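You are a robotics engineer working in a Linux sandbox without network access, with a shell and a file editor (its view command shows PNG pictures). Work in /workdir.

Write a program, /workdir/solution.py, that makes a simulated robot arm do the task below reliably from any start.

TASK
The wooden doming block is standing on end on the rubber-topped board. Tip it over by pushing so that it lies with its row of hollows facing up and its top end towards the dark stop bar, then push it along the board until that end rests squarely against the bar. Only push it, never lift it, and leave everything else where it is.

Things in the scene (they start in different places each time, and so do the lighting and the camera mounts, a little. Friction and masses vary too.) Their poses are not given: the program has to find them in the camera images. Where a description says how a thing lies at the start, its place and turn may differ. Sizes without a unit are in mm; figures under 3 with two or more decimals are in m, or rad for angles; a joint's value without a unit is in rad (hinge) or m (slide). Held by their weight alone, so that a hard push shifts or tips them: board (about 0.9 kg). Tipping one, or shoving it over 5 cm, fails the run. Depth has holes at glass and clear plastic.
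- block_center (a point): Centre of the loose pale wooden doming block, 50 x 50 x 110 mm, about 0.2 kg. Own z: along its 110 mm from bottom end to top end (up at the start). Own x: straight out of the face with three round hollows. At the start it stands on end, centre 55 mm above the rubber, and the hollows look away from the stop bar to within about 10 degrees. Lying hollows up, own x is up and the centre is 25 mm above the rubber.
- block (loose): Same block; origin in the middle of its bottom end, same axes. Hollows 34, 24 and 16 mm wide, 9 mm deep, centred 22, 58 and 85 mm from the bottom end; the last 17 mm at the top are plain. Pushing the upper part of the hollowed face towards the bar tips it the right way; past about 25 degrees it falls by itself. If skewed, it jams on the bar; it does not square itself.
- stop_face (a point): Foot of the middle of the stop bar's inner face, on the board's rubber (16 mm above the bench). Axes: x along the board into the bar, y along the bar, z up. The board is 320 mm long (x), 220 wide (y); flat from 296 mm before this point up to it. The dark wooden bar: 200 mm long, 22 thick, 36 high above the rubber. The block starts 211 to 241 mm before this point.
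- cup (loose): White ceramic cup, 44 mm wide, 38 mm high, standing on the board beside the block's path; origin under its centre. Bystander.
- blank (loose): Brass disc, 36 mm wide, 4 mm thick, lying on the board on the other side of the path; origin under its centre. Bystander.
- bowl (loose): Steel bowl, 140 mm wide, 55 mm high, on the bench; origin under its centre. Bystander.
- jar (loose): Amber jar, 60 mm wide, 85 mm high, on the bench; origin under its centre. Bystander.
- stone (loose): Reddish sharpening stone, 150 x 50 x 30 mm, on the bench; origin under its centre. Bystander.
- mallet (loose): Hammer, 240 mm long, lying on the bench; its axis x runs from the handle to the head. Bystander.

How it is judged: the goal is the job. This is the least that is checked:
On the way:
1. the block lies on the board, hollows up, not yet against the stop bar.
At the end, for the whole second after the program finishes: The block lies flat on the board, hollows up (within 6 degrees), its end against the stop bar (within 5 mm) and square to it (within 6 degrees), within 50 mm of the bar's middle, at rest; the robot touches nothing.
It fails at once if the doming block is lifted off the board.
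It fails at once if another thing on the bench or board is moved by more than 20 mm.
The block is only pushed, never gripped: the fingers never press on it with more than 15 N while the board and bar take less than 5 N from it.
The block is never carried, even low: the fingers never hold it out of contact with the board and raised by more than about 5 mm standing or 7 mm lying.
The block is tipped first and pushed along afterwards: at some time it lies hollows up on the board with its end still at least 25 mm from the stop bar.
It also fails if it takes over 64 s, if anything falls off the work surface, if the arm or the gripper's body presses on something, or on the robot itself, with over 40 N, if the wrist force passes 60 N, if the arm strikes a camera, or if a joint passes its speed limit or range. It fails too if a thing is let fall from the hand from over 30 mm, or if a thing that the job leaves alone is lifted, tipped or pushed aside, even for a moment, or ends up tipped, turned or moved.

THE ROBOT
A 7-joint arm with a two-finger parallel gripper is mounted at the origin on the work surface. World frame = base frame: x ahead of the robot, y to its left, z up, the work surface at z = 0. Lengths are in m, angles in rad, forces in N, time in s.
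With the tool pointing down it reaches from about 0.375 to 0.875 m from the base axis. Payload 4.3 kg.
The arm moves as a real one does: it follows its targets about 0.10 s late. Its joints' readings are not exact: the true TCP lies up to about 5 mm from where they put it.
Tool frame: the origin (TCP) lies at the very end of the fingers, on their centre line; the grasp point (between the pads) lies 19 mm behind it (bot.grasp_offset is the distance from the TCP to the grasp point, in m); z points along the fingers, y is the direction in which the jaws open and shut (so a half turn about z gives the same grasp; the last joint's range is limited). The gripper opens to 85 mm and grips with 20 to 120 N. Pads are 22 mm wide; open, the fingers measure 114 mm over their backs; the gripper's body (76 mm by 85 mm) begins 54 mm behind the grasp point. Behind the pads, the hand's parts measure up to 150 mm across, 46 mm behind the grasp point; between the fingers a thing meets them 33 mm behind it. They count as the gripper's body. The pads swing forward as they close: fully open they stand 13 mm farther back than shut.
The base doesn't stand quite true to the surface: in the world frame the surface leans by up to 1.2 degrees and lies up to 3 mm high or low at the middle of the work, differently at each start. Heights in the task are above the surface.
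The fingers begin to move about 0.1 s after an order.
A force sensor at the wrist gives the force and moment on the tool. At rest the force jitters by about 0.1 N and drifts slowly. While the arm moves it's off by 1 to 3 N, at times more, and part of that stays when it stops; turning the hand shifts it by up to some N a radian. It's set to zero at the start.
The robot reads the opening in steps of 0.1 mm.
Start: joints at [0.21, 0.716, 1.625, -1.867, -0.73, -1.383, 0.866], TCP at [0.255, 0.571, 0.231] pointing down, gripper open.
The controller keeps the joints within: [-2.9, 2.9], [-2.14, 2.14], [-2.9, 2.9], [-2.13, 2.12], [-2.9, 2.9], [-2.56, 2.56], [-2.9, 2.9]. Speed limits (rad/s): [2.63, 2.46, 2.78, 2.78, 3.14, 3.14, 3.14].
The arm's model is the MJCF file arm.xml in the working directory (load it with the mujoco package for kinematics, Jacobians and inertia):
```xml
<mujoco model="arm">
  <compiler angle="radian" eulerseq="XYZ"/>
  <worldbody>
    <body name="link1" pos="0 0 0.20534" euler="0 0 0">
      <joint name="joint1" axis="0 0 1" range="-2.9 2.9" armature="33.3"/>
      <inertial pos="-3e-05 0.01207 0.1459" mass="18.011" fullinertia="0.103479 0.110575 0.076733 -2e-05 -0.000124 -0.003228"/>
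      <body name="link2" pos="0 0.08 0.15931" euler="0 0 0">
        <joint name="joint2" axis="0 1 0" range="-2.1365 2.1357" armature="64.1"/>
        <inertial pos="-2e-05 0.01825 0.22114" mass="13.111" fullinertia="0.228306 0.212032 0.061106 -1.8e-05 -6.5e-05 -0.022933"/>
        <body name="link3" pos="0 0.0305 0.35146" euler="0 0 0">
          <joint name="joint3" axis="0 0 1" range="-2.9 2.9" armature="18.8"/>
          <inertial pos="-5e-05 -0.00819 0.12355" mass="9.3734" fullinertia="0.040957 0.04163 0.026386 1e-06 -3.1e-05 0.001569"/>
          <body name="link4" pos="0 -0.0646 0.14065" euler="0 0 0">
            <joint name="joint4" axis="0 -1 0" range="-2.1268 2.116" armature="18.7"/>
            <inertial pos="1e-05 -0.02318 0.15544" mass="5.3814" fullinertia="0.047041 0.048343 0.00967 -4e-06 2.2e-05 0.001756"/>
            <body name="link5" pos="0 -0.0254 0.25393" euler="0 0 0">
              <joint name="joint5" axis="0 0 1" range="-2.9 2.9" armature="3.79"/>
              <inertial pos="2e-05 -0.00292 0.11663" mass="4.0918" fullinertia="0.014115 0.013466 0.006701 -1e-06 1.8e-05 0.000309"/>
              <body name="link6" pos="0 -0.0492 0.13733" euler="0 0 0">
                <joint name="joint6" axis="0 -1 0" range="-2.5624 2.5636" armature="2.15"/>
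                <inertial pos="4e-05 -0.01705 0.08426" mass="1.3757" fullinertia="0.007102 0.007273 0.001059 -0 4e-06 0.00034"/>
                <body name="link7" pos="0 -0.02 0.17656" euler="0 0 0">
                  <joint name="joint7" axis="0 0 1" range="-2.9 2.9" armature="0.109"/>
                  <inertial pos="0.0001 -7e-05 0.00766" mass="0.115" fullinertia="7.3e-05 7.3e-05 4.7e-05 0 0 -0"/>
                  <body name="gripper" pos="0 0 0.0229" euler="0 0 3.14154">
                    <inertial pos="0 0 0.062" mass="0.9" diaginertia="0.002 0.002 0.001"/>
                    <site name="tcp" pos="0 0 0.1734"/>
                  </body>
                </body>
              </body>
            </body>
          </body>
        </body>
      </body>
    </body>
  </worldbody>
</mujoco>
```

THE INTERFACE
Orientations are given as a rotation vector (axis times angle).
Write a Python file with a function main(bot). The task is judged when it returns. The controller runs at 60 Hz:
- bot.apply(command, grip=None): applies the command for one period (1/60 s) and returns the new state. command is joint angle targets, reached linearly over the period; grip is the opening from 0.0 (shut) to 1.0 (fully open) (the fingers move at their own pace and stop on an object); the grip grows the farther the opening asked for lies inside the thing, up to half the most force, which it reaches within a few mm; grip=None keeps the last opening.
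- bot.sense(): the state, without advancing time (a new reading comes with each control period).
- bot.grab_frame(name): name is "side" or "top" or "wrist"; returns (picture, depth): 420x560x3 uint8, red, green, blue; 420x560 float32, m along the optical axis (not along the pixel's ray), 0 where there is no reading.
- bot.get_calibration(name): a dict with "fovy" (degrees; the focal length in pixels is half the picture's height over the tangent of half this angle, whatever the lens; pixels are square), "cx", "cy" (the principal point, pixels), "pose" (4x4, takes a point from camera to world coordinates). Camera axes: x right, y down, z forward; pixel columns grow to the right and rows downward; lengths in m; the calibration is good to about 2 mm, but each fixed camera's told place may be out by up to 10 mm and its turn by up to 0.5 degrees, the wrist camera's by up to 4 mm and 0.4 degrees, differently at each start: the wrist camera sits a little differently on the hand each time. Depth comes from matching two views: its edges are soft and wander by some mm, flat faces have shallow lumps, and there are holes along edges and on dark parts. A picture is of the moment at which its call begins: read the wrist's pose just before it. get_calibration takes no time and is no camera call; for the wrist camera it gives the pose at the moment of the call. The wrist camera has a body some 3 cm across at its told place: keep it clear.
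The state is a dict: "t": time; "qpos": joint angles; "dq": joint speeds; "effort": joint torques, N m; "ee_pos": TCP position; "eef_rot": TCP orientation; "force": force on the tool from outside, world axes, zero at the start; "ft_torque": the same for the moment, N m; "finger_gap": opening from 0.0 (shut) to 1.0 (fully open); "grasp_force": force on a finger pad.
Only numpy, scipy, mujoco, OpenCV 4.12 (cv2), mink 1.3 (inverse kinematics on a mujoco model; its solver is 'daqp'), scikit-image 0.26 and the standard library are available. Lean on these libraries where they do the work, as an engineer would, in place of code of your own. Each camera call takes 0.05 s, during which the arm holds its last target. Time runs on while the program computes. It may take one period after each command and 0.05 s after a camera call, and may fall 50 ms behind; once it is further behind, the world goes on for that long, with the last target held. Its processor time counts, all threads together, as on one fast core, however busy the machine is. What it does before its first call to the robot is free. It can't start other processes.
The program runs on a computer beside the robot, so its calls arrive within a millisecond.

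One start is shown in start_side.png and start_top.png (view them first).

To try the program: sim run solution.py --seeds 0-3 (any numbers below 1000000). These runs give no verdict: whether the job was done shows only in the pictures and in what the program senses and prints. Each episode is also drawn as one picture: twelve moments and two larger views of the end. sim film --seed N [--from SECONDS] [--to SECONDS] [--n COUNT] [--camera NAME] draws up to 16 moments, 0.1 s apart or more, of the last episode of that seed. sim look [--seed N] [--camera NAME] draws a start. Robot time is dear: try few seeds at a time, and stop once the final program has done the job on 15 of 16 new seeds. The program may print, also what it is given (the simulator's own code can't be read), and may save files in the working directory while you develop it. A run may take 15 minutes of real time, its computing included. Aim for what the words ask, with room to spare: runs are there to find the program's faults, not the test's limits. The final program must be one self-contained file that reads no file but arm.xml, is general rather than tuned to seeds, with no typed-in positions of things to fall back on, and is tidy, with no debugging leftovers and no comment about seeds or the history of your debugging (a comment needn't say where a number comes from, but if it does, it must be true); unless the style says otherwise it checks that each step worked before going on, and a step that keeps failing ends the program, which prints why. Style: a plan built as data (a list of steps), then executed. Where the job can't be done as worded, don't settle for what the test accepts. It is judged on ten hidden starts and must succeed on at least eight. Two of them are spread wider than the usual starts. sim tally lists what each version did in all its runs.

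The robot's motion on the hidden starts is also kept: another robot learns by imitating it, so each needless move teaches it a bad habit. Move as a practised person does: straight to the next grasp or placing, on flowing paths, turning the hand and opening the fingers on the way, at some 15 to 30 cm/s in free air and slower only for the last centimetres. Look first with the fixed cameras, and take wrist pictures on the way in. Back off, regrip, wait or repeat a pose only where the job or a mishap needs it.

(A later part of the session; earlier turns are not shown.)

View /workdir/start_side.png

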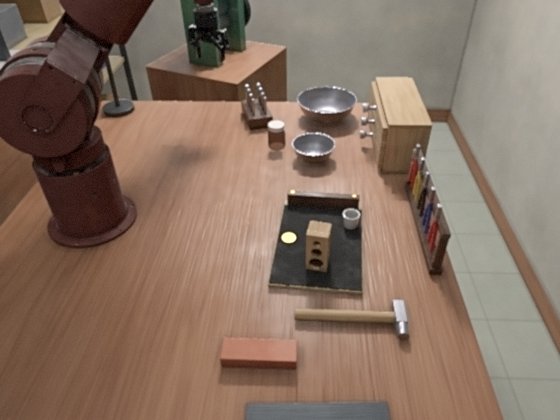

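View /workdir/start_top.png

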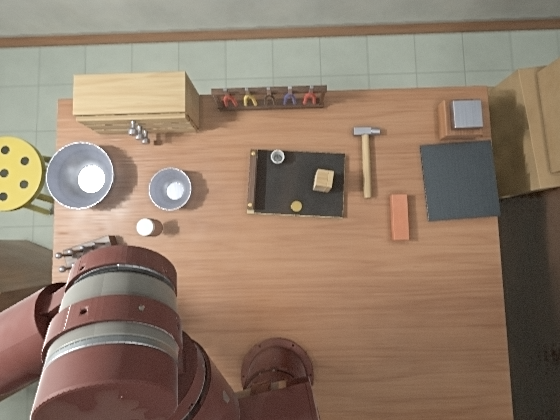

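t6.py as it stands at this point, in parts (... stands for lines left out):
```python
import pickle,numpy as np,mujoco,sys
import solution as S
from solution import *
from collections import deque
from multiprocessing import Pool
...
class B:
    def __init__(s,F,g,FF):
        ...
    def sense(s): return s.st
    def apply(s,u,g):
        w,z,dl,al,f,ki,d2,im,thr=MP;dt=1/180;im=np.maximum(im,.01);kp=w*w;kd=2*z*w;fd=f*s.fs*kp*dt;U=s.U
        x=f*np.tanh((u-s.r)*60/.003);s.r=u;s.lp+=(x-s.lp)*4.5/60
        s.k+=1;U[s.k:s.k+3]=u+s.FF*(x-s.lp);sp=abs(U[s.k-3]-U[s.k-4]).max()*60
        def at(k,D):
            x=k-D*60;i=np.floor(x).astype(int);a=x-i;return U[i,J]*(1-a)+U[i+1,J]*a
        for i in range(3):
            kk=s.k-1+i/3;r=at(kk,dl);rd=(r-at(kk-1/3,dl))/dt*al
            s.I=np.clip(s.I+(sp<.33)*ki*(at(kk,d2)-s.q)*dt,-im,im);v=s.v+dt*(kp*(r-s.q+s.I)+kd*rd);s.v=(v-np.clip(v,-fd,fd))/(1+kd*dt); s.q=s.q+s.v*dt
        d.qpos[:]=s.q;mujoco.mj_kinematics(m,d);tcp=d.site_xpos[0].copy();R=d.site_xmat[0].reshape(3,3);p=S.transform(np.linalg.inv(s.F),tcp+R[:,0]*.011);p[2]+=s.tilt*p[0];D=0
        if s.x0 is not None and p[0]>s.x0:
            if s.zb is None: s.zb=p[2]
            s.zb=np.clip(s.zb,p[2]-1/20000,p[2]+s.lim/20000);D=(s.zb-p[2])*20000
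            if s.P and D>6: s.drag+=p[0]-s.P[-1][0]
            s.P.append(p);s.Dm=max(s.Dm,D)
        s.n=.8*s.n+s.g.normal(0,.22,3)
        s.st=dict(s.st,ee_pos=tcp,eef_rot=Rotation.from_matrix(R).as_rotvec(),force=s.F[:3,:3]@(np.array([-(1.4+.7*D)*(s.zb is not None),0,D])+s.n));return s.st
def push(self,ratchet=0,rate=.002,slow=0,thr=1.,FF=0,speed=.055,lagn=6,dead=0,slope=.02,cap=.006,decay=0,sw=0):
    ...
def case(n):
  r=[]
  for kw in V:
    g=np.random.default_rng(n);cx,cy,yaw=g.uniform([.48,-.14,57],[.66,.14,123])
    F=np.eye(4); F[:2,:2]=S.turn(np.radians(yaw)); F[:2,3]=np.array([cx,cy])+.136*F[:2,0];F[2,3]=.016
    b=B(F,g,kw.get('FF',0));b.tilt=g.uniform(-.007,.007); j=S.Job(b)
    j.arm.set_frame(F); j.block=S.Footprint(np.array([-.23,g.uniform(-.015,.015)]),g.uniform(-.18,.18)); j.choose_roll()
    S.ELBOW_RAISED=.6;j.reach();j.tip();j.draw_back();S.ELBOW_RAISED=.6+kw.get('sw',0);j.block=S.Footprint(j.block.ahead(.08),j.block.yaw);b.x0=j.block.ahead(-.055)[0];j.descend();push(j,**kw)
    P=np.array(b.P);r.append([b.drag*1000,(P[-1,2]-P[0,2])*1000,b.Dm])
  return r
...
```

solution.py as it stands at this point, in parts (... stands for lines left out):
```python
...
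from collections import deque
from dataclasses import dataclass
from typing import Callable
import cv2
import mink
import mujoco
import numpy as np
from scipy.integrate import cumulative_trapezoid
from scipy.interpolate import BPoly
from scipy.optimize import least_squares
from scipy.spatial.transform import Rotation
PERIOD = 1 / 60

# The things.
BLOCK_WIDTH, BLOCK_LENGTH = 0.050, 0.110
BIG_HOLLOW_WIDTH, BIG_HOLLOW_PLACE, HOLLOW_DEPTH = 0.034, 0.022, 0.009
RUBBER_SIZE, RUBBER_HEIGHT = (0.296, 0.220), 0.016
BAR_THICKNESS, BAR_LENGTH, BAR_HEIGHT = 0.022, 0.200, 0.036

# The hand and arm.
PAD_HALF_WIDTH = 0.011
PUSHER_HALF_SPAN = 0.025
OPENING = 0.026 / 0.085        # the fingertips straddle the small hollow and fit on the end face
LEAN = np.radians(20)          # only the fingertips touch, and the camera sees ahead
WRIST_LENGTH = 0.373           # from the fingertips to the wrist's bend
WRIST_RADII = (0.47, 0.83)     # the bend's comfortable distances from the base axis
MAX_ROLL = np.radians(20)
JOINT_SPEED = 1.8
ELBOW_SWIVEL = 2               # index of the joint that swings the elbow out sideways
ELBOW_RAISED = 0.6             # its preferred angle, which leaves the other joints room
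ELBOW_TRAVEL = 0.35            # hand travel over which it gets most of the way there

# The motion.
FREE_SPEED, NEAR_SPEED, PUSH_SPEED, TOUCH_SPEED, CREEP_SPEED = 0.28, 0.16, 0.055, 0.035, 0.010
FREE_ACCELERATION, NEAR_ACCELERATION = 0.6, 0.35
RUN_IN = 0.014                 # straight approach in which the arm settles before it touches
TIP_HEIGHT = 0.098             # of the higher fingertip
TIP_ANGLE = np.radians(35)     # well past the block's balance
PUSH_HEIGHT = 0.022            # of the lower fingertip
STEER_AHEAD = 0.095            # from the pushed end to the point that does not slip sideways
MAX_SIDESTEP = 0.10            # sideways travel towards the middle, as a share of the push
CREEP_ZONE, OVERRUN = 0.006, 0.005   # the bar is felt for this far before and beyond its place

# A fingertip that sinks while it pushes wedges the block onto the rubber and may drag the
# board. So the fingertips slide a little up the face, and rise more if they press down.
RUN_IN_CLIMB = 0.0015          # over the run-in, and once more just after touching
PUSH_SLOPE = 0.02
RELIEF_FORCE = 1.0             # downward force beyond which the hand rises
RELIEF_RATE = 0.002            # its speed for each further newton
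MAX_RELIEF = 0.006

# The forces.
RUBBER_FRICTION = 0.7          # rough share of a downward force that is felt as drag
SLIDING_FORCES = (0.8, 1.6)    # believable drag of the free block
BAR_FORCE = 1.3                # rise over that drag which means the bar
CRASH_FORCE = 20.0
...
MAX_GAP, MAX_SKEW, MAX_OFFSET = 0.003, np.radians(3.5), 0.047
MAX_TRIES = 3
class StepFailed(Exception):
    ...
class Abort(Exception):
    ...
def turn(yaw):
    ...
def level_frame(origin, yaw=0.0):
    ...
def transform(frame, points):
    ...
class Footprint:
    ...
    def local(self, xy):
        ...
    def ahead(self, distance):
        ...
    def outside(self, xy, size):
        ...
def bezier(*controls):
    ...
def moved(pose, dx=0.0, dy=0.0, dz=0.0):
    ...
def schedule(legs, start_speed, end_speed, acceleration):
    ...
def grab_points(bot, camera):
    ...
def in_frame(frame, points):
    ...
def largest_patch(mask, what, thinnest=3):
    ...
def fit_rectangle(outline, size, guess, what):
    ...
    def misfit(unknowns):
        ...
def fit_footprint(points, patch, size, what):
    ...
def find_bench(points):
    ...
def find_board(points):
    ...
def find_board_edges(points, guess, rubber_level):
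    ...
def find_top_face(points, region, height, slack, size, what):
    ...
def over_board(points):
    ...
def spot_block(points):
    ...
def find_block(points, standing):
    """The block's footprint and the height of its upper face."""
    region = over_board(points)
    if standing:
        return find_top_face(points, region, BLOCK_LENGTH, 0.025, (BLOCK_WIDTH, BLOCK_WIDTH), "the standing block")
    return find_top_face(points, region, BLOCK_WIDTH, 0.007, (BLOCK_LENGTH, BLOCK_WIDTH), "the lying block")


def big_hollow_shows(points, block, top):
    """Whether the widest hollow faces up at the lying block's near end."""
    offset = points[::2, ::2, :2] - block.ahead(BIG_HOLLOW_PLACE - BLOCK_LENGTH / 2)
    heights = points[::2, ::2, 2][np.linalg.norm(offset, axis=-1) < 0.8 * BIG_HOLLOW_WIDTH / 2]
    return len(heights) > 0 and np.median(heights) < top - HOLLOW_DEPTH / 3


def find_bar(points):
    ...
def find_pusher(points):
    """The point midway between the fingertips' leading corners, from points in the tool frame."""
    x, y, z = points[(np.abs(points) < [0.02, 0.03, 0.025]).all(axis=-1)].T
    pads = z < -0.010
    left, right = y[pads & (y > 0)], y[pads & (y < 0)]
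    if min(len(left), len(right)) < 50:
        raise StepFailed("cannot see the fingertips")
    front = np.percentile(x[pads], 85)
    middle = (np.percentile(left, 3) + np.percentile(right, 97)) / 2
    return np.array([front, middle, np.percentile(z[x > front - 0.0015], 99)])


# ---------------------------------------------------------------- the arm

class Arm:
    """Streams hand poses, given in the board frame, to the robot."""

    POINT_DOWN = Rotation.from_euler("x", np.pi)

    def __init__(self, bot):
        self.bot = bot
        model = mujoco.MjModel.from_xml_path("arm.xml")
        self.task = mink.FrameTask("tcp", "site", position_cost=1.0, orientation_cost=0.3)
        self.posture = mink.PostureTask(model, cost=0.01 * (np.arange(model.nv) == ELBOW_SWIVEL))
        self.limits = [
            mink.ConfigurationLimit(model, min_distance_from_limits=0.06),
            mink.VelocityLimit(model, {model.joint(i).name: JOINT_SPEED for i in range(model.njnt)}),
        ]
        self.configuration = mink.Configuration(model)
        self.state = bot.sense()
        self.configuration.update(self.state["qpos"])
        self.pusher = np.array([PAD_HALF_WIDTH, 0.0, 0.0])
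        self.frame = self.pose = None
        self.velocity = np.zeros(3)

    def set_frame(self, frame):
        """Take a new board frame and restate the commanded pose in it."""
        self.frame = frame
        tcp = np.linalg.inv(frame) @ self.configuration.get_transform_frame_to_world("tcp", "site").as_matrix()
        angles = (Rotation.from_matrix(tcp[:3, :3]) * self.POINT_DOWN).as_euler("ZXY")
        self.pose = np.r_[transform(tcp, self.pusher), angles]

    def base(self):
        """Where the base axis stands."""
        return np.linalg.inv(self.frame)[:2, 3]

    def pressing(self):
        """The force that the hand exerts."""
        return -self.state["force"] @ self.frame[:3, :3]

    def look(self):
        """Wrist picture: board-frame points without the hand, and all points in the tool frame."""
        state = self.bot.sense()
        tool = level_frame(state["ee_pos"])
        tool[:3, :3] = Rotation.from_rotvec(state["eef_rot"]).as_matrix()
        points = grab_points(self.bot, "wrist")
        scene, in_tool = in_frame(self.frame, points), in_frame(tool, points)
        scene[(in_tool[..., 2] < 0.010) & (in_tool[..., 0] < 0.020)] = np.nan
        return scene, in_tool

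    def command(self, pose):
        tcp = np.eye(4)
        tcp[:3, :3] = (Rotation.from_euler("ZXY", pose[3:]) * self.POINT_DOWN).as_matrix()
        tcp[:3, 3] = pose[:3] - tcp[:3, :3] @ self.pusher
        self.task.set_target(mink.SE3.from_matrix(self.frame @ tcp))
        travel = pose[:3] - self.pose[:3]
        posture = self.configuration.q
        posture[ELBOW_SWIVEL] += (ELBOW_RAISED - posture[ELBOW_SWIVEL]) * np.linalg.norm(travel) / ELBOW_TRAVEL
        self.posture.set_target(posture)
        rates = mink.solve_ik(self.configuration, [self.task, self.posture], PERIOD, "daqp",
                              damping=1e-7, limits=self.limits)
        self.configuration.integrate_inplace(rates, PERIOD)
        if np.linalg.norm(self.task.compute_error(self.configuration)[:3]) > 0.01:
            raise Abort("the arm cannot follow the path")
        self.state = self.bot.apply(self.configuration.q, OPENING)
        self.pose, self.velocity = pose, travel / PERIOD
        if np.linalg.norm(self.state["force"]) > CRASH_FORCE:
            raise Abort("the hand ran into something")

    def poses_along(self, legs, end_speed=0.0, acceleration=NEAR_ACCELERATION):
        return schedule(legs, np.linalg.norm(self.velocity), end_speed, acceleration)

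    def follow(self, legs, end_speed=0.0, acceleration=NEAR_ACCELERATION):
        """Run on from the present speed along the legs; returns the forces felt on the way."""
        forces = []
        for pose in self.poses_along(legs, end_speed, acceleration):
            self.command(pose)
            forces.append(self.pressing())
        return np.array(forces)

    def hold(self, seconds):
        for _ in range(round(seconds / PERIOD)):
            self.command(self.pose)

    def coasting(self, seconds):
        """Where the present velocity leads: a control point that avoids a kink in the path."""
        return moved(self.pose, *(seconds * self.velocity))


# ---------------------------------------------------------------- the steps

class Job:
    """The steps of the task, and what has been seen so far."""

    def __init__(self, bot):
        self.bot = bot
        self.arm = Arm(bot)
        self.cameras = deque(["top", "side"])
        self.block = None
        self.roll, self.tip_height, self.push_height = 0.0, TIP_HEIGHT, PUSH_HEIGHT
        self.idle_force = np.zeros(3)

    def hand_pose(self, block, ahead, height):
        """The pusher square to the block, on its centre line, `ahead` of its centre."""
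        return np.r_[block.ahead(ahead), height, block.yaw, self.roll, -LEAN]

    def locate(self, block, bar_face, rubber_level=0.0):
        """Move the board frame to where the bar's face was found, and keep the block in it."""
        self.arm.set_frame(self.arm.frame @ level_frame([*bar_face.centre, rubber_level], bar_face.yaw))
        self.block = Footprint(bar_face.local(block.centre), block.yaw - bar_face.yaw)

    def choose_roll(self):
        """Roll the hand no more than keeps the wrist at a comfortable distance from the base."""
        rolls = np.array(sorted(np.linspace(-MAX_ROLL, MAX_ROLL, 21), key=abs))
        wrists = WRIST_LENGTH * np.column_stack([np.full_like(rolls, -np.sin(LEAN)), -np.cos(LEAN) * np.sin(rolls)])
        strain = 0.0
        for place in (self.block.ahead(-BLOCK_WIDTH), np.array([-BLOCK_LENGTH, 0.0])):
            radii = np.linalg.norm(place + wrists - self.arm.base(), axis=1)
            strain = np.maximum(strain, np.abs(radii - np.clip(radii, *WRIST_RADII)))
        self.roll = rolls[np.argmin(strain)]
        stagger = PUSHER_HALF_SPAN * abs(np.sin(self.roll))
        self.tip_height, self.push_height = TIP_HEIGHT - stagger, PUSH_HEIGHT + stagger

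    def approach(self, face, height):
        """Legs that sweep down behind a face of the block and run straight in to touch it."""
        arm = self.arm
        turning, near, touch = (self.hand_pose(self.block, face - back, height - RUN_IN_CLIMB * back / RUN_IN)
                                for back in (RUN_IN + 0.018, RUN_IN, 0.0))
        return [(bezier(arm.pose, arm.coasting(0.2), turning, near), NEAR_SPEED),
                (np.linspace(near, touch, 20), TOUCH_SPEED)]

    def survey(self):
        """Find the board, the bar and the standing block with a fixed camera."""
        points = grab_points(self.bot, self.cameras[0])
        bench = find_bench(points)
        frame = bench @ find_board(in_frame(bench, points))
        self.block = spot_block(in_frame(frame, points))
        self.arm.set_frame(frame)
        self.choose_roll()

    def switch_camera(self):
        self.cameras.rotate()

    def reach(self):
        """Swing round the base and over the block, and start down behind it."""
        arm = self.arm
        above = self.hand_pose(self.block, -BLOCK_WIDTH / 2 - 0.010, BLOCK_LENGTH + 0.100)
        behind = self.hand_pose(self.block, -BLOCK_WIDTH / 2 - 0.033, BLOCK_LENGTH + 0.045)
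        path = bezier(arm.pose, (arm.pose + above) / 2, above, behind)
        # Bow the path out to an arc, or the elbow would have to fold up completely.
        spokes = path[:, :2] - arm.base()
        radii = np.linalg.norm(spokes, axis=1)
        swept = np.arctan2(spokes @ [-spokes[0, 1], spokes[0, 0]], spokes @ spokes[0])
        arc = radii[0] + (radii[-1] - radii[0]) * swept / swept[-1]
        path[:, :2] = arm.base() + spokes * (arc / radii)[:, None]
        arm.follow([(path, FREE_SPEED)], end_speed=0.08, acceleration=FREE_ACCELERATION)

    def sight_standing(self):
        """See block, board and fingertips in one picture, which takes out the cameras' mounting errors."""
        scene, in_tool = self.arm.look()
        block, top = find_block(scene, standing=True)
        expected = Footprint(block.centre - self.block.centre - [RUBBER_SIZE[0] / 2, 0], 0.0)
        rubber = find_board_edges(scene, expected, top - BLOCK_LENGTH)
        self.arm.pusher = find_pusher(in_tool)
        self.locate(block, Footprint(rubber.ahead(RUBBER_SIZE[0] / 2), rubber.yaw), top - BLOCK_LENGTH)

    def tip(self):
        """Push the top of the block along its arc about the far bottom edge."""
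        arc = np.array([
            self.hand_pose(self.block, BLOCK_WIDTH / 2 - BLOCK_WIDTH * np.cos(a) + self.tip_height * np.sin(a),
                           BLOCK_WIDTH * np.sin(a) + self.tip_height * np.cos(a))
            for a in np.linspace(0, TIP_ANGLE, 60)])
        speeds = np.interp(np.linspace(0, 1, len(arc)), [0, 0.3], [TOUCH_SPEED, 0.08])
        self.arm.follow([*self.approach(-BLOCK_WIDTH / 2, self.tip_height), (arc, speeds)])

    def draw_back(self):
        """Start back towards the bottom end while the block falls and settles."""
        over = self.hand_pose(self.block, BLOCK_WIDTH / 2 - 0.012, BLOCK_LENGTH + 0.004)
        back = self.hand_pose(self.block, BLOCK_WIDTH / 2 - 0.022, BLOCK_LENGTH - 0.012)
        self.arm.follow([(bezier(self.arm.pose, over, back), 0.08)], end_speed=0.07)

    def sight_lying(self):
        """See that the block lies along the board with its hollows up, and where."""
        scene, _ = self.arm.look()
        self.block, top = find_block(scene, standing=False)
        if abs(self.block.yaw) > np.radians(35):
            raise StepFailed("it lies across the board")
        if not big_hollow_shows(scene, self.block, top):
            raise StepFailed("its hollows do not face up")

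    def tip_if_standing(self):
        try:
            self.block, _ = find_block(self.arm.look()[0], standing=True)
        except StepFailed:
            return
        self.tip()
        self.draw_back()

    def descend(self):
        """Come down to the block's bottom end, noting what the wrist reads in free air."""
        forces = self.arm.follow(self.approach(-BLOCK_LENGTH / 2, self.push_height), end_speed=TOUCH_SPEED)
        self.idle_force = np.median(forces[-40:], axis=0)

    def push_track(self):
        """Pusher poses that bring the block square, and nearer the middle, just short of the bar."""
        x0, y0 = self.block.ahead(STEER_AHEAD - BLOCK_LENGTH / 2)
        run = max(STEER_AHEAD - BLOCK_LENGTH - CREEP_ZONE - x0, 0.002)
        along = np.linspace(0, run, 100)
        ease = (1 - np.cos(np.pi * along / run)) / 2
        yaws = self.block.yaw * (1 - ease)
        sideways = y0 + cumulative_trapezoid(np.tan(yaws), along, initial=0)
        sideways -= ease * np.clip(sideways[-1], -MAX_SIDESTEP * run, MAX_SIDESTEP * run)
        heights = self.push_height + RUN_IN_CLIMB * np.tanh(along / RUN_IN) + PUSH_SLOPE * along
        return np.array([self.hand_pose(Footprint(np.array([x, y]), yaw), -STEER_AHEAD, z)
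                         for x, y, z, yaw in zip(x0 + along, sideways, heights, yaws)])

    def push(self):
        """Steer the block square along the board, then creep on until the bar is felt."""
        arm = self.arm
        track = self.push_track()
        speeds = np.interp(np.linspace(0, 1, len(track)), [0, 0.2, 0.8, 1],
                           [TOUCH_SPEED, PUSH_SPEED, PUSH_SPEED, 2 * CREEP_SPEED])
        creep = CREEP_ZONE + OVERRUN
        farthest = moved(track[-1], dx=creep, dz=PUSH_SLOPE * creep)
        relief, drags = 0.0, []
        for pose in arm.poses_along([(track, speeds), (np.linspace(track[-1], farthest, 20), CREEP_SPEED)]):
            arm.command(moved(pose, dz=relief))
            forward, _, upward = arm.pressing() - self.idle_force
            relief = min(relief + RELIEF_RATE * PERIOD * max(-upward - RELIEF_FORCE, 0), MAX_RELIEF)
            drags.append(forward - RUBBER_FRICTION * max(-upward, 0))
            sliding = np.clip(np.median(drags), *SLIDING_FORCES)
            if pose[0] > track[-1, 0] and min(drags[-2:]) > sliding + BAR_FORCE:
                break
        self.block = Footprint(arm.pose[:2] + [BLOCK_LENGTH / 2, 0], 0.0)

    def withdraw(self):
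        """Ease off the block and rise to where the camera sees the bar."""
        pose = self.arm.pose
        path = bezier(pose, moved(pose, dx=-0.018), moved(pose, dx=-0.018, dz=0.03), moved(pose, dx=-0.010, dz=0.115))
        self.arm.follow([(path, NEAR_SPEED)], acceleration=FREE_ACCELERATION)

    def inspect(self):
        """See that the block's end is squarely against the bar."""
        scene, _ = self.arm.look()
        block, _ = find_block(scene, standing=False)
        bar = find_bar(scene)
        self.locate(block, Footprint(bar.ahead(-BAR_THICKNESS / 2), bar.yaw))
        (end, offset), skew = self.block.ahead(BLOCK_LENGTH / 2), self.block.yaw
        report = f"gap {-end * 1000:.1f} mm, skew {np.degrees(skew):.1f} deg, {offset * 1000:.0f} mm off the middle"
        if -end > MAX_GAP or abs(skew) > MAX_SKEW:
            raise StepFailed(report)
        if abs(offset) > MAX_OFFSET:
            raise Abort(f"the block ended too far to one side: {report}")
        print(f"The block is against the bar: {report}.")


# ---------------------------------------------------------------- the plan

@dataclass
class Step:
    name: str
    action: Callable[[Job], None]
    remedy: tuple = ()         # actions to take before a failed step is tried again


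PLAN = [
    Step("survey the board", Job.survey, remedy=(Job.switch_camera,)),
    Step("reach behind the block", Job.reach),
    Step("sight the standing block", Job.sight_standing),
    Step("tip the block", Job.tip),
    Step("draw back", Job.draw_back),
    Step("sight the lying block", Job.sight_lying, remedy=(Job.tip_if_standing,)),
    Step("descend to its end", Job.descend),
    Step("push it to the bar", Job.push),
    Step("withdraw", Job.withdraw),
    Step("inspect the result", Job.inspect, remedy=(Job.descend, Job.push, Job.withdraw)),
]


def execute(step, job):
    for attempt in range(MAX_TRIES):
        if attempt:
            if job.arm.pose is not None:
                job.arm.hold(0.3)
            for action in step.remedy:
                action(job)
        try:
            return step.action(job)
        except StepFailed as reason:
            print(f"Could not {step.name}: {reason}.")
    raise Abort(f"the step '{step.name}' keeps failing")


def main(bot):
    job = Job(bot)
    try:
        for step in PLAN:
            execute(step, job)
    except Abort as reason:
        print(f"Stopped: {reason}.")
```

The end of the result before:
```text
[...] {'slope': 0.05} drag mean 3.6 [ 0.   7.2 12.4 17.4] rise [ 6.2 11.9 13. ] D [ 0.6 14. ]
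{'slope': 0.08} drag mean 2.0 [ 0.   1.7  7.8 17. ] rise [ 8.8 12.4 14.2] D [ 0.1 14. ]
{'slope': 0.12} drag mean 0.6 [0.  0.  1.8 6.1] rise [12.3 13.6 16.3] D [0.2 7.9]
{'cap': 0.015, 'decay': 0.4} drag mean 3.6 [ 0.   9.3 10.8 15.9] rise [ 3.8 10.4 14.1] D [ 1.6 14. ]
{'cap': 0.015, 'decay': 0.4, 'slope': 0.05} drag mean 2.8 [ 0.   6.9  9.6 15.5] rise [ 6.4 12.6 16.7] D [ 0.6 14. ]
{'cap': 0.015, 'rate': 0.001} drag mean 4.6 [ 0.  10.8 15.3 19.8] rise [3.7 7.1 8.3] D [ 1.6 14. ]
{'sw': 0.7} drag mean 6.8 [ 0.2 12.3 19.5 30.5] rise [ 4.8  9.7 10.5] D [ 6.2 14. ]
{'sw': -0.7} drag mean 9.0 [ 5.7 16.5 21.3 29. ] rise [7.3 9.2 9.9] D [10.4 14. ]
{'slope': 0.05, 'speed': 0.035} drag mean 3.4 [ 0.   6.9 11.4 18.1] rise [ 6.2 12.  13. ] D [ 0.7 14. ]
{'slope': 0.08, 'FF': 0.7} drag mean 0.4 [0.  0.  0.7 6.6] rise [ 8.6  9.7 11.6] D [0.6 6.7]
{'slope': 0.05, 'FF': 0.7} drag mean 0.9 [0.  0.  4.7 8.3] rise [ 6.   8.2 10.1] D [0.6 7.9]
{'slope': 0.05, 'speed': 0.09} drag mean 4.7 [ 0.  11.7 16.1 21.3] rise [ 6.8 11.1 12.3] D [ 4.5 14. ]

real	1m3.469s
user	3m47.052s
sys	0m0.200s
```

```bash
cd /workdir; python - <<'E'
s=open('t6.py').read()
s=s.replace("x=f*np.tanh((u-s.r)*60/.003)","x=(f if s.uni==0 else s.uni)*np.tanh((u-s.r)*60/s.v0)").replace("b.tilt=","b.uni=kw.pop('uni',0);b.v0=kw.pop('v0',.003);b.tilt=").replace("  for kw in V:\n","  for kw in V:\n    kw=dict(kw)\n").replace("range(60)","range(100,200)")
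a=s.index("V=[");b=s.index("def case")
s=s[:a]+"""V=[dict(),dict(slope=.05,FF=.7),dict(slope=.05,FF=.5),dict(slope=.05,FF=.9),dict(slope=.035,FF=.7),dict(slope=.05,FF=1,uni=.0023),dict(slope=.05,FF=.7,v0=.001),dict(slope=.05,FF=.7,v0=.008),
dict(slope=.05,FF=.7,rate=.001),dict(slope=.05,FF=.7,rate=.001,decay=.3),dict(slope=.035,FF=.7,rate=.001,decay=.3),dict(slope=.035,FF=.7,rate=.002,decay=.3,cap=.008)]
"""+s[b:]
open('t6.py','w').write(s)
E
time python t6.py
```

```text
{} drag mean 5.2 [ 0.   9.7 18.4 25. ] rise [ 3.6  9.3 10.6] D [ 1. 14.]
{'slope': 0.05, 'FF': 0.7} drag mean 0.9 [0.  0.  3.8 8.7] rise [6.  8.2 9.7] D [0.9 8.7]
{'slope': 0.05, 'FF': 0.5} drag mean 1.2 [0.  0.  5.8 8. ] rise [6.1 8.4 9.9] D [ 0.8 11. ]
{'slope': 0.05, 'FF': 0.9} drag mean 0.8 [ 0.   0.   3.4 10.8] rise [ 6.   7.9 12.7] D [1.2 8.8]
{'slope': 0.035, 'FF': 0.7} drag mean 1.7 [ 0.   2.6  6.9 13.2] rise [ 4.8  8.2 10.4] D [ 0.8 11. ]
{'slope': 0.05, 'FF': 1, 'uni': 0.0023} drag mean 0.9 [0.  0.  3.9 8. ] rise [ 6.1  8.5 11.9] D [1.3 9.8]
{'slope': 0.05, 'FF': 0.7, 'v0': 0.001} drag mean 0.9 [0.  0.  3.7 8.1] rise [ 6.1  8.3 10.7] D [0.3 9.2]
{'slope': 0.05, 'FF': 0.7, 'v0': 0.008} drag mean 0.9 [ 0.   0.   4.6 10. ] rise [ 6.1  7.8 10.4] D [1.4 9.3]
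{'slope': 0.05, 'FF': 0.7, 'rate': 0.001} drag mean 1.2 [ 0.   0.   5.5 10.6] rise [5.9 7.  8.5] D [0.9 9.2]
{'slope': 0.05, 'FF': 0.7, 'rate': 0.001, 'decay': 0.3} drag mean 1.2 [ 0.   0.   5.5 10.6] rise [ 6.   8.7 11.5] D [0.9 9.2]
{'slope': 0.035, 'FF': 0.7, 'rate': 0.001, 'decay': 0.3} drag mean 1.9 [ 0.   2.7  8.7 10.8] rise [ 4.8  8.5 11. ] D [ 0.8 11.5]
{'slope': 0.035, 'FF': 0.7, 'rate': 0.002, 'decay': 0.3, 'cap': 0.008} drag mean 1.6 [ 0.   2.6  6.8 10.6] rise [ 4.9 10.  12.7] D [ 0.8 11.8]

real	1m27.082s
user	5m4.407s
sys	0m0.245s
```

```bash
cd /workdir; python - <<'E'
s=open('solution.py').read()
def rep(a,b):
    global s
    assert s.count(a)==1,a
    s=s.replace(a,b)
rep("PUSH_SLOPE = 0.02\n","PUSH_SLOPE = 0.05\n")
rep("PUSH_HEIGHT = 0.022","PUSH_HEIGHT = 0.019")
rep("MAX_RELIEF = 0.006","MAX_RELIEF = 0.005")
rep("MAX_SIDESTEP = 0.10","MAX_SIDESTEP = 0.12")
rep("JOINT_SPEED = 1.8\n","""JOINT_SPEED = 1.8
STICTION = 0.0023              # lead that helps a reversing joint over its friction
STICTION_SPEED = 0.003         # joint speed at which most of that lead is given
STICTION_FADE = 0.22           # time in which the joint's own servo takes over
""")
rep("""PUSH_HEIGHT = 0.019""","""LANDING_MARGIN = 0.004         # room that the fallen block must have around it
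AIM_HEIGHT = 0.045             # the standing block slides, and the hand's body is above its top
AIM_RUN = 0.022
PUSH_HEIGHT = 0.019""")
rep("STEER_AHEAD = 0.095            # from the pushed end to the point that does not slip sideways",
    "STEER_AHEAD = 0.035            # from the block's centre to the point that does not slip sideways")
rep("""        self.velocity = np.zeros(3)

""","""        self.velocity = np.zeros(3)
        self.friction_taken_up = np.zeros(model.nv)

""")
rep("""        self.state = self.bot.apply(self.configuration.q, OPENING)
""","""        lead = STICTION * np.tanh(rates / STICTION_SPEED) - self.friction_taken_up
        self.friction_taken_up += lead * PERIOD / STICTION_FADE
        self.state = self.bot.apply(self.configuration.q + lead, OPENING)
""")
rep('''def big_hollow_shows(''','''def landing_is_clear(points, block):
    """Whether the rubber is bare where the far part of the standing block will come down."""
    points = points[::2, ::2].reshape(-1, 3)
    along, across = block.local(points[:, :2]).T
    zone = (along > 1.3 * BLOCK_WIDTH) & (along < BLOCK_WIDTH / 2 + BLOCK_LENGTH + 4 * LANDING_MARGIN)
    heights = points[zone & (np.abs(across) < BLOCK_WIDTH / 2 + LANDING_MARGIN), 2]
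    return len(heights) == 0 or np.sum(heights > np.median(heights) + 0.6 * THINNEST_BYSTANDER) < 8


def big_hollow_shows(''')
rep("""
# The hand and arm.""","""THINNEST_BYSTANDER = 0.004

# The hand and arm.""")
rep("""        self.roll, self.tip_height, self.push_height = 0.0, TIP_HEIGHT, PUSH_HEIGHT
""","""        self.landing_clear = False
        self.roll = 0.0
        self.stagger = 0.0     # how far the roll puts each fingertip above or below the pusher's middle
""")
rep("""        stagger = PUSHER_HALF_SPAN * abs(np.sin(self.roll))
        self.tip_height, self.push_height = TIP_HEIGHT - stagger, PUSH_HEIGHT + stagger
""","""        self.stagger = PUSHER_HALF_SPAN * abs(np.sin(self.roll))
""")
a=s.index("    def approach(");b=s.index("    def survey(")
s=s[:a]+'''    def approach(self, face, height):
        """Sweep down behind a face of the block and run straight in to touch it."""
        arm = self.arm
        turning, near, touch = (self.hand_pose(self.block, face - back, height - RUN_IN_CLIMB * back / RUN_IN)
                                for back in (RUN_IN + 0.018, RUN_IN, 0.0))
        forces = arm.follow([(bezier(arm.pose, arm.coasting(0.2), turning, near), NEAR_SPEED),
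                             (np.linspace(near, touch, 20), TOUCH_SPEED)], end_speed=TOUCH_SPEED)
        self.idle_force = np.median(forces[-40:], axis=0)

    def steering_track(self, face, height, run):
        """Pusher poses that bring the block square, and nearer the middle, within a run along x."""
        x0, y0 = self.block.ahead(STEER_AHEAD)
        along = np.linspace(0, run, 100)
        ease = (1 - np.cos(np.pi * along / run)) / 2
        yaws = self.block.yaw * (1 - ease)
        sideways = y0 + cumulative_trapezoid(np.tan(yaws), along, initial=0)
        sideways -= ease * np.clip(sideways[-1], -MAX_SIDESTEP * run, MAX_SIDESTEP * run)
        heights = height + RUN_IN_CLIMB * np.tanh(along / RUN_IN) + PUSH_SLOPE * along
        return np.array([self.hand_pose(Footprint(np.array([x, y]), yaw), face - STEER_AHEAD, z)
                         for x, y, z, yaw in zip(x0 + along, sideways, heights, yaws)])

    def slide(self, legs, bar_from=np.inf):
        """Push along the legs without bearing down; once past x = bar_from, stop at the feel of the bar."""
        arm = self.arm
        relief, drags = 0.0, []
        for pose in arm.poses_along(legs):
            arm.command(moved(pose, dz=relief))
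            forward, _, upward = arm.pressing() - self.idle_force
            relief = min(relief + RELIEF_RATE * PERIOD * max(-upward - RELIEF_FORCE, 0), MAX_RELIEF)
            drags.append(forward - RUBBER_FRICTION * max(-upward, 0))
            if pose[0] > bar_from and min(drags[-2:]) > np.clip(np.median(drags), *SLIDING_FORCES) + BAR_FORCE:
                return

    def pause(self):
        self.arm.hold(0.3)

'''+s[b:]
rep("""        self.arm.pusher = find_pusher(in_tool)
""","""        self.arm.pusher = find_pusher(in_tool)
        self.landing_clear = landing_is_clear(scene, block)
""")
a=s.index("    def tip(self)");b=s.index("    def draw_back(")
s=s[:a]+'''    def check_landing(self):
        if not self.landing_clear:
            raise StepFailed("a bystander is in the way")

    def aim(self):
        """Slide the standing block square with a low push, rise behind it and see it again."""
        arm, face, height = self.arm, -BLOCK_WIDTH / 2, AIM_HEIGHT + self.stagger
        self.approach(face, height)
        self.slide([(self.steering_track(face, height, AIM_RUN), TOUCH_SPEED)])
        back = moved(arm.pose, dx=-0.03)
        arm.follow([(bezier(arm.pose, back, moved(back, dz=BLOCK_LENGTH + 0.02 - height)), NEAR_SPEED)])
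        scene, _ = arm.look()
        self.block, _ = find_block(scene, standing=True)
        self.landing_clear = landing_is_clear(scene, self.block)

    def tip(self):
        """Push the top of the block along its arc about the far bottom edge."""
        height = TIP_HEIGHT - self.stagger
        arc = np.array([
            self.hand_pose(self.block, BLOCK_WIDTH / 2 - BLOCK_WIDTH * np.cos(a) + height * np.sin(a),
                           BLOCK_WIDTH * np.sin(a) + height * np.cos(a))
            for a in np.linspace(0, TIP_ANGLE, 60)])
        self.approach(-BLOCK_WIDTH / 2, height)
        self.arm.follow([(arc, np.interp(np.linspace(0, 1, len(arc)), [0, 0.3], [TOUCH_SPEED, TIP_SPEED]))])

'''+s[b:]
rep("FREE_SPEED, NEAR_SPEED, PUSH_SPEED, TOUCH_SPEED, CREEP_SPEED = 0.28, 0.16, 0.055, 0.035, 0.010","FREE_SPEED, NEAR_SPEED = 0.28, 0.16\nTOUCH_SPEED, TIP_SPEED, PUSH_SPEED, CREEP_SPEED = 0.035, 0.08, 0.055, 0.010")
rep("over, back), 0.08)]","over, back), TIP_SPEED)]")
a=s.index("    def descend(self)");b=s.index("    def withdraw(")
s=s[:a]+'''    def push(self):
        """Come down to the bottom end, steer the block square, and creep on until the bar is felt."""
        face, height = -BLOCK_LENGTH / 2, PUSH_HEIGHT + self.stagger
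        gap = -self.block.ahead(BLOCK_LENGTH / 2)[0]
        track = self.steering_track(face, height, run=max(gap - CREEP_ZONE, 0.002))
        speeds = np.interp(np.linspace(0, 1, len(track)), [0, 0.2, 0.8, 1],
                           [TOUCH_SPEED, PUSH_SPEED, PUSH_SPEED, 2 * CREEP_SPEED])
        creep = CREEP_ZONE + OVERRUN
        farthest = moved(track[-1], dx=creep, dz=PUSH_SLOPE * creep)
        self.approach(face, height)
        self.slide([(track, speeds), (np.linspace(track[-1], farthest, 20), CREEP_SPEED)], bar_from=track[-1, 0])
        self.block = Footprint(self.arm.pose[:2] + [BLOCK_LENGTH / 2, 0], 0.0)

'''+s[b:]
a=s.index("PLAN = [")
s=s[:a]+'''PLAN = [
    Step("survey the board", Job.survey, remedy=(Job.switch_camera,)),
    Step("reach behind the block", Job.reach),
    Step("sight the standing block", Job.sight_standing, remedy=(Job.pause,)),
    Step("find room for its fall", Job.check_landing, remedy=(Job.aim,)),
    Step("tip the block", Job.tip),
    Step("draw back", Job.draw_back),
    Step("sight the lying block", Job.sight_lying, remedy=(Job.pause, Job.tip_if_standing)),
    Step("push it to the bar", Job.push),
    Step("withdraw", Job.withdraw),
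    Step("confirm the result", Job.inspect, remedy=(Job.push, Job.withdraw)),
]


def execute(step, job):
    for attempt in range(MAX_TRIES):
        try:
            for action in step.remedy if attempt else ():
                action(job)
            step.action(job)
            return
        except StepFailed as reason:
            print(f"Could not {step.name}: {reason}.")
    raise Abort(f"the step '{step.name}' keeps failing")


def main(bot):
    job = Job(bot)
    try:
        for step in PLAN:
            execute(step, job)
    except Abort as reason:
        print(f"Stopped: {reason}.")
'''
open('solution.py','w').write(s)
w=open('wrap.txt').read()
w=w.replace("(T>tt['descend'])","(T>[t for n,t,_,_ in r.ev if n=='sight the lying block'][-1]+1.3)").replace("'inspect','push','descend'","'confirm',").replace("'survey',","")
open('wrap.txt','w').write(w)
E
cat > t7.py <<'E'
import pickle,numpy as np,glob,time
import solution as S
np.set_printoptions(precision=1,suppress=True,linewidth=170)
for f in sorted(glob.glob('d/run_*'))[1:]:
    o=pickle.load(open(f,'rb'));ts=np.array([s['t'] for _,s in o['log']])
    class B:
        def sense(s): return st
        def get_calibration(s,n): return c
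        def grab_frame(s,n): return im,d
    n,t,c,im,d=o['fr'][1]
    st=o['log'][np.argmin(abs(ts-t))][1]; a=S.Arm(B()); a.frame=o['ev'][2][2]
    sc,it=a.look(); b,_=S.find_block(sc,True);t0=time.time()
    r=''.join('.' if S.landing_is_clear(sc,S.Footprint(b.centre,b.yaw+np.radians(k))) else 'X' for k in range(-20,21))
    p=S.find_pusher(it);H=it[(it[...,2]<-.02)&(it[...,2]>-.1)]-p;fw=H[:,0]*.94+H[:,2]*.342;up=H[:,0]*.342-H[:,2]*.94;k=abs(H[:,1])<.03
    print(f[-8:],r[:20],r[20],r[21:],'%.1fms'%((time.time()-t0)/41*1e3),'hand front',np.percentile(fw[k&(up>.04)],99.5).round(4),up[k].max().round(3))
E
python t7.py
cat > lift.txt <<'E'

_cmd=Arm.command; _seen=set()
def cmd(self,pose):
    _cmd(self,pose)
    for x in (-.135,-.1135):
        if pose[2]<.04 and pose[0]>x and x not in _seen:
            _seen.add(x); sc,_=self.look(); X,Y,Z=sc[::2,::2].reshape(-1,3).T; dx=X-pose[0]; dy=Y-pose[1]
            k=(abs(dy)<.022)&(abs(dy)>.018)&(dx>0)&(dx<.09)&(Z>.044); g=(abs(Z)<.003)&(abs(dy)<.06)&(abs(dy)>.035)&(dx>0)&(dx<.09)
            a=np.polyfit(dx[k],Z[k],1)-np.polyfit(dx[g],Z[g],1)
            print('lift at',x,'hand z %.1f rear %.1f mm, pitch over length %.1f mm'%(pose[2]*1e3,a[1]*1e3-50,-a[0]*110))
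Arm.command=cmd
E
cat solution.py lift.txt wrap.txt > devf.py; sim run devf.py --seeds 202-203 | grep -v drawn
```

```text
5466.pkl XXXXXXXXXX.......... . .................... 1.5ms hand front -0.0124 0.076
8847.pkl .................... . ..............XXXXXX 1.4ms hand front -0.013 0.084
3297.pkl .................... . .................... 1.4ms hand front -0.0125 0.08
6354.pkl XXX................. . ...............XXXXX 1.5ms hand front -0.0128 0.082
6446.pkl XX.................. . .............XXXXXXX 1.5ms hand front -0.0127 0.076
6797.pkl .................... . ............XXXXXXXX 1.5ms hand front -0.0125 0.079
7528.pkl XXXXXXXXXXXX........ . .................... 1.5ms hand front -0.0126 0.079
7120.pkl XXXXXXXXXX.......... . .................... 1.5ms hand front -0.0125 0.077
7335.pkl XXX................. . ..........XXXXXXXXXX 1.5ms hand front -0.0126 0.077
7387.pkl .................... . .................... 1.5ms hand front -0.0126 0.08
8636.pkl XXXXXX.............. . ......XXXXXXXXXXXXXX 1.5ms hand front -0.0132 0.08
8934.pkl .................... . .............XXXXXXX 1.5ms hand front -0.0131 0.08
9906.pkl .................... . ..........XXXXXXXXXX 1.7ms hand front -0.0124 0.08
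1315.pkl XXXXXXXXXXXXXXXXXXXX . ...............XXXXX 2.0ms hand front -0.0127 0.081
seed 202: ran (12.52 s)
  peaks (forces smoothed over 0.04 s; joint_speed as a share of its limit): {'wrist_N': 3.97, 'joint_speed': 0.35}
  printed:
     3.47 sight the standing block: block [-233.8   -1.9] 5.2 frame [546.8 177.7  15.6] 102.1 hand [-295.7   -3.2  163.8]
     6.32 sight the lying block: block [-156.     6.4] 5.5 frame [546.8 177.7  15.6] 102.1 hand [-230.9   -1.6   98. ]
    lift at -0.135 hand z 24.3 rear 1.6 mm, pitch over length 1.9 mm
    lift at -0.1135 hand z 25.4 rear 2.2 mm, pitch over length 2.3 mm
    The block is against the bar: gap -0.2 mm, skew 0.1 deg, 2 mm off the middle.
    11.22 confirm the result: block [-54.8   1.9] 0.1 frame [545.3 176.   15.6] 102.0 hand [-119.8    0.9  140.5]
    d/run_24894600.pkl
    push fx med/max 1.1 3.5 down med/max -1.4 0.8; end fx max 4.8; rise 6.0 gaps [0.07 0.07 0.07 0.07]
seed 203: ran (12.87 s)
  peaks (forces smoothed over 0.04 s; joint_speed as a share of its limit): {'wrist_N': 3.85, 'joint_speed': 0.28}
  printed:
     3.77 sight the standing block: block [-231.7   11.7] -1.9 frame [618.6  44.6  18.1] 70.7 hand [-278.3   21.1  156.3]
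     6.57 sight the lying block: block [-154.3   10.8] -0.9 frame [618.6  44.6  18.1] 70.7 hand [-228.7   11.6   98. ]
    lift at -0.135 hand z 24.4 rear 0.2 mm, pitch over length 0.2 mm
    lift at -0.1135 hand z 25.5 rear 1.0 mm, pitch over length 1.2 mm
    The block is against the bar: gap -0.8 mm, skew 0.4 deg, -0 mm off the middle.
    11.57 confirm the result: block [-54.2  -0.6] 0.4 frame [616.6  46.1  18.1] 70.5 hand [-120.9   -2.8  140.7]
    d/run_24896484.pkl
    push fx med/max 1.1 3.7 down med/max -1.4 2.1; end fx max 5.1; rise 6.1 gaps [0.07 0.07 0.07 0.07]
2 run
```

```bash
cd /workdir; cat > t8.py <<'E'
import pickle,numpy as np,glob,cv2
import solution as S
ims=[]
for f in ['d/run_24468636.pkl','d/run_24467335.pkl','d/run_24481315.pkl']:
    o=pickle.load(open(f,'rb'));ts=np.array([s['t'] for _,s in o['log']])
    class B:
        def sense(s): return st
        def get_calibration(s,n): return c
        def grab_frame(s,n): return im,d
    n,t,c,im,d=o['fr'][1]
    st=o['log'][np.argmin(abs(ts-t))][1]; a=S.Arm(B()); a.frame=o['ev'][2][2]
    sc,it=a.look()
    h=cv2.applyColorMap(np.clip(np.nan_to_num(sc[...,2]+.004)/.01*255,0,255).astype('u1'),cv2.COLORMAP_TURBO)
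    for y in (-.06,-.04,.04,.06): h[abs(sc[...,1]-y)<.0004]=255
    ims.append(np.vstack([im[:260,:,::-1],h[:260]]))
cv2.imwrite('m.png',np.hstack(ims))
E
python t8.py
```

View /workdir/m.png

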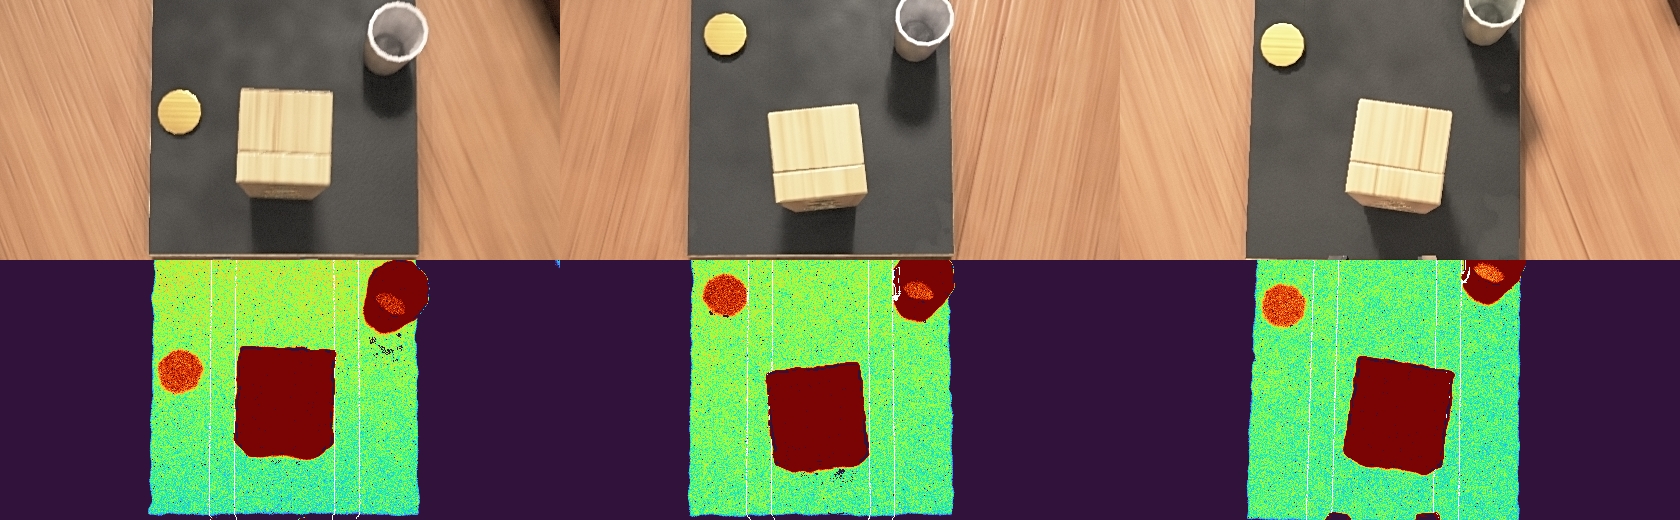

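```bash
cd /workdir; python - <<'E'
s=open('solution.py').read()
a=s.index("def landing_is_clear");b=s.index("def big_hollow_shows")
s=s[:a]+'''def landing_is_clear(points, block):
    """Whether the rubber is bare, as far as can be seen, where the standing block will come down."""
    z = cv2.medianBlur(np.nan_to_num(points[..., 2]).astype(np.float32), 5)
    at_block = cv2.dilate((z > 0.7 * BLOCK_LENGTH).astype(np.uint8), np.ones((17, 17), np.uint8)) > 0
    landing = Footprint(block.ahead((BLOCK_WIDTH + BLOCK_LENGTH) / 2 + 2 * LANDING_MARGIN), block.yaw)
    zone = landing.outside(points[::2, ::2, :2], (BLOCK_LENGTH, BLOCK_WIDTH)) < LANDING_MARGIN
    heights = z[::2, ::2][zone & ~at_block[::2, ::2]]
    return len(heights) == 0 or np.sum(heights > np.median(heights) + 0.6 * THINNEST_BYSTANDER) < 5


'''+s[b:]
s=s.replace("PUSH_SLOPE = 0.05","PUSH_SLOPE = 0.04").replace("- 0.033, BLOCK_LENGTH + 0.045","- 0.030, BLOCK_LENGTH + 0.050")
open('solution.py','w').write(s)
E
python t7.py | cut -c1-62
cat > fault.txt <<'E'

LANDING_MARGIN=0.009
E
cat solution.py fault.txt wrap.txt | sed "s/in('sight'/in('find','sight'/" > devf.py; sim run devf.py --seeds 205; python show.py $(ls d/run_* | tail -1); sim film --seed 205 --from 4.4 --to 8.2 --n 12 --camera wrist
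```

View /workdir/m.png

```text
5466.pkl XXXXXXXXXX.......... . .................... 8.2ms han
8847.pkl .................... . ...............XXXXX 8.0ms han
3297.pkl .................... . .................... 8.0ms han
6354.pkl XXX................. . ................XXXX 7.2ms han
6446.pkl X................... . .................... 7.3ms han
6797.pkl .................... . .............XXXXXXX 7.1ms han
7528.pkl XXXXXXXXXXXX........ . .................... 7.4ms han
7120.pkl XXXXXXXXXX.......... . .................... 7.3ms han
7335.pkl XXX................. . .........XXXXXXXXXXX 7.2ms han
7387.pkl .................... . .................... 7.5ms han
8636.pkl XXXX................ . .................... 7.1ms han
8934.pkl .................... . ................X... 7.7ms han
9906.pkl .................... . .................... 7.2ms han
1315.pkl XXXXXXXXXXXXXXXXXXXX . .................... 7.6ms han
4600.pkl XXX................. . ..........XXXXXXXXXX 7.2ms han
6484.pkl .................... . ...............XXXX. 8.4ms han
seed 205: ran (15.82 s)
  peaks (forces smoothed over 0.04 s; joint_speed as a share of its limit): {'wrist_N': 3.44, 'joint_speed': 0.26}
  printed:
     4.12 sight the standing block: block [-229.4  -11. ] -6.9 frame [694.2  -5.1  22.7] 67.6 hand [-282.    -5.2  164.3]
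     4.12 find room for its fall: block [-229.4  -11. ] -6.9 frame [694.2  -5.1  22.7] 67.6 hand [-282.    -5.2  164.3]
    Could not find room for its fall: a bystander is in the way.
     7.42 find room for its fall: block [-207.8  -14.9] -1.4 frame [694.2  -5.1  22.7] 67.6 hand [-262.7  -13.9  132.5]
    10.18 sight the lying block: block [-129.2  -15.3] -1.3 frame [694.2  -5.1  22.7] 67.6 hand [-204.8  -15.    98. ]
    The block is against the bar: gap -1.3 mm, skew 0.1 deg, -11 mm off the middle.
    14.52 confirm the result: block [-53.7 -11.2] 0.1 frame [691.8  -4.5  22.7] 67.7 hand [-120.1  -11.   138.7]
    d/run_24952028.pkl
    push fx med/max 1.0 3.4 down med/max -0.5 2.8; end fx max 4.5; rise 4.0 gaps [0.07 0.07 0.07]
seed 205 drawn, picture: /workdir/pics/film_21_205.png
1 run
picture: /workdir/pics/part_2_205.png
```

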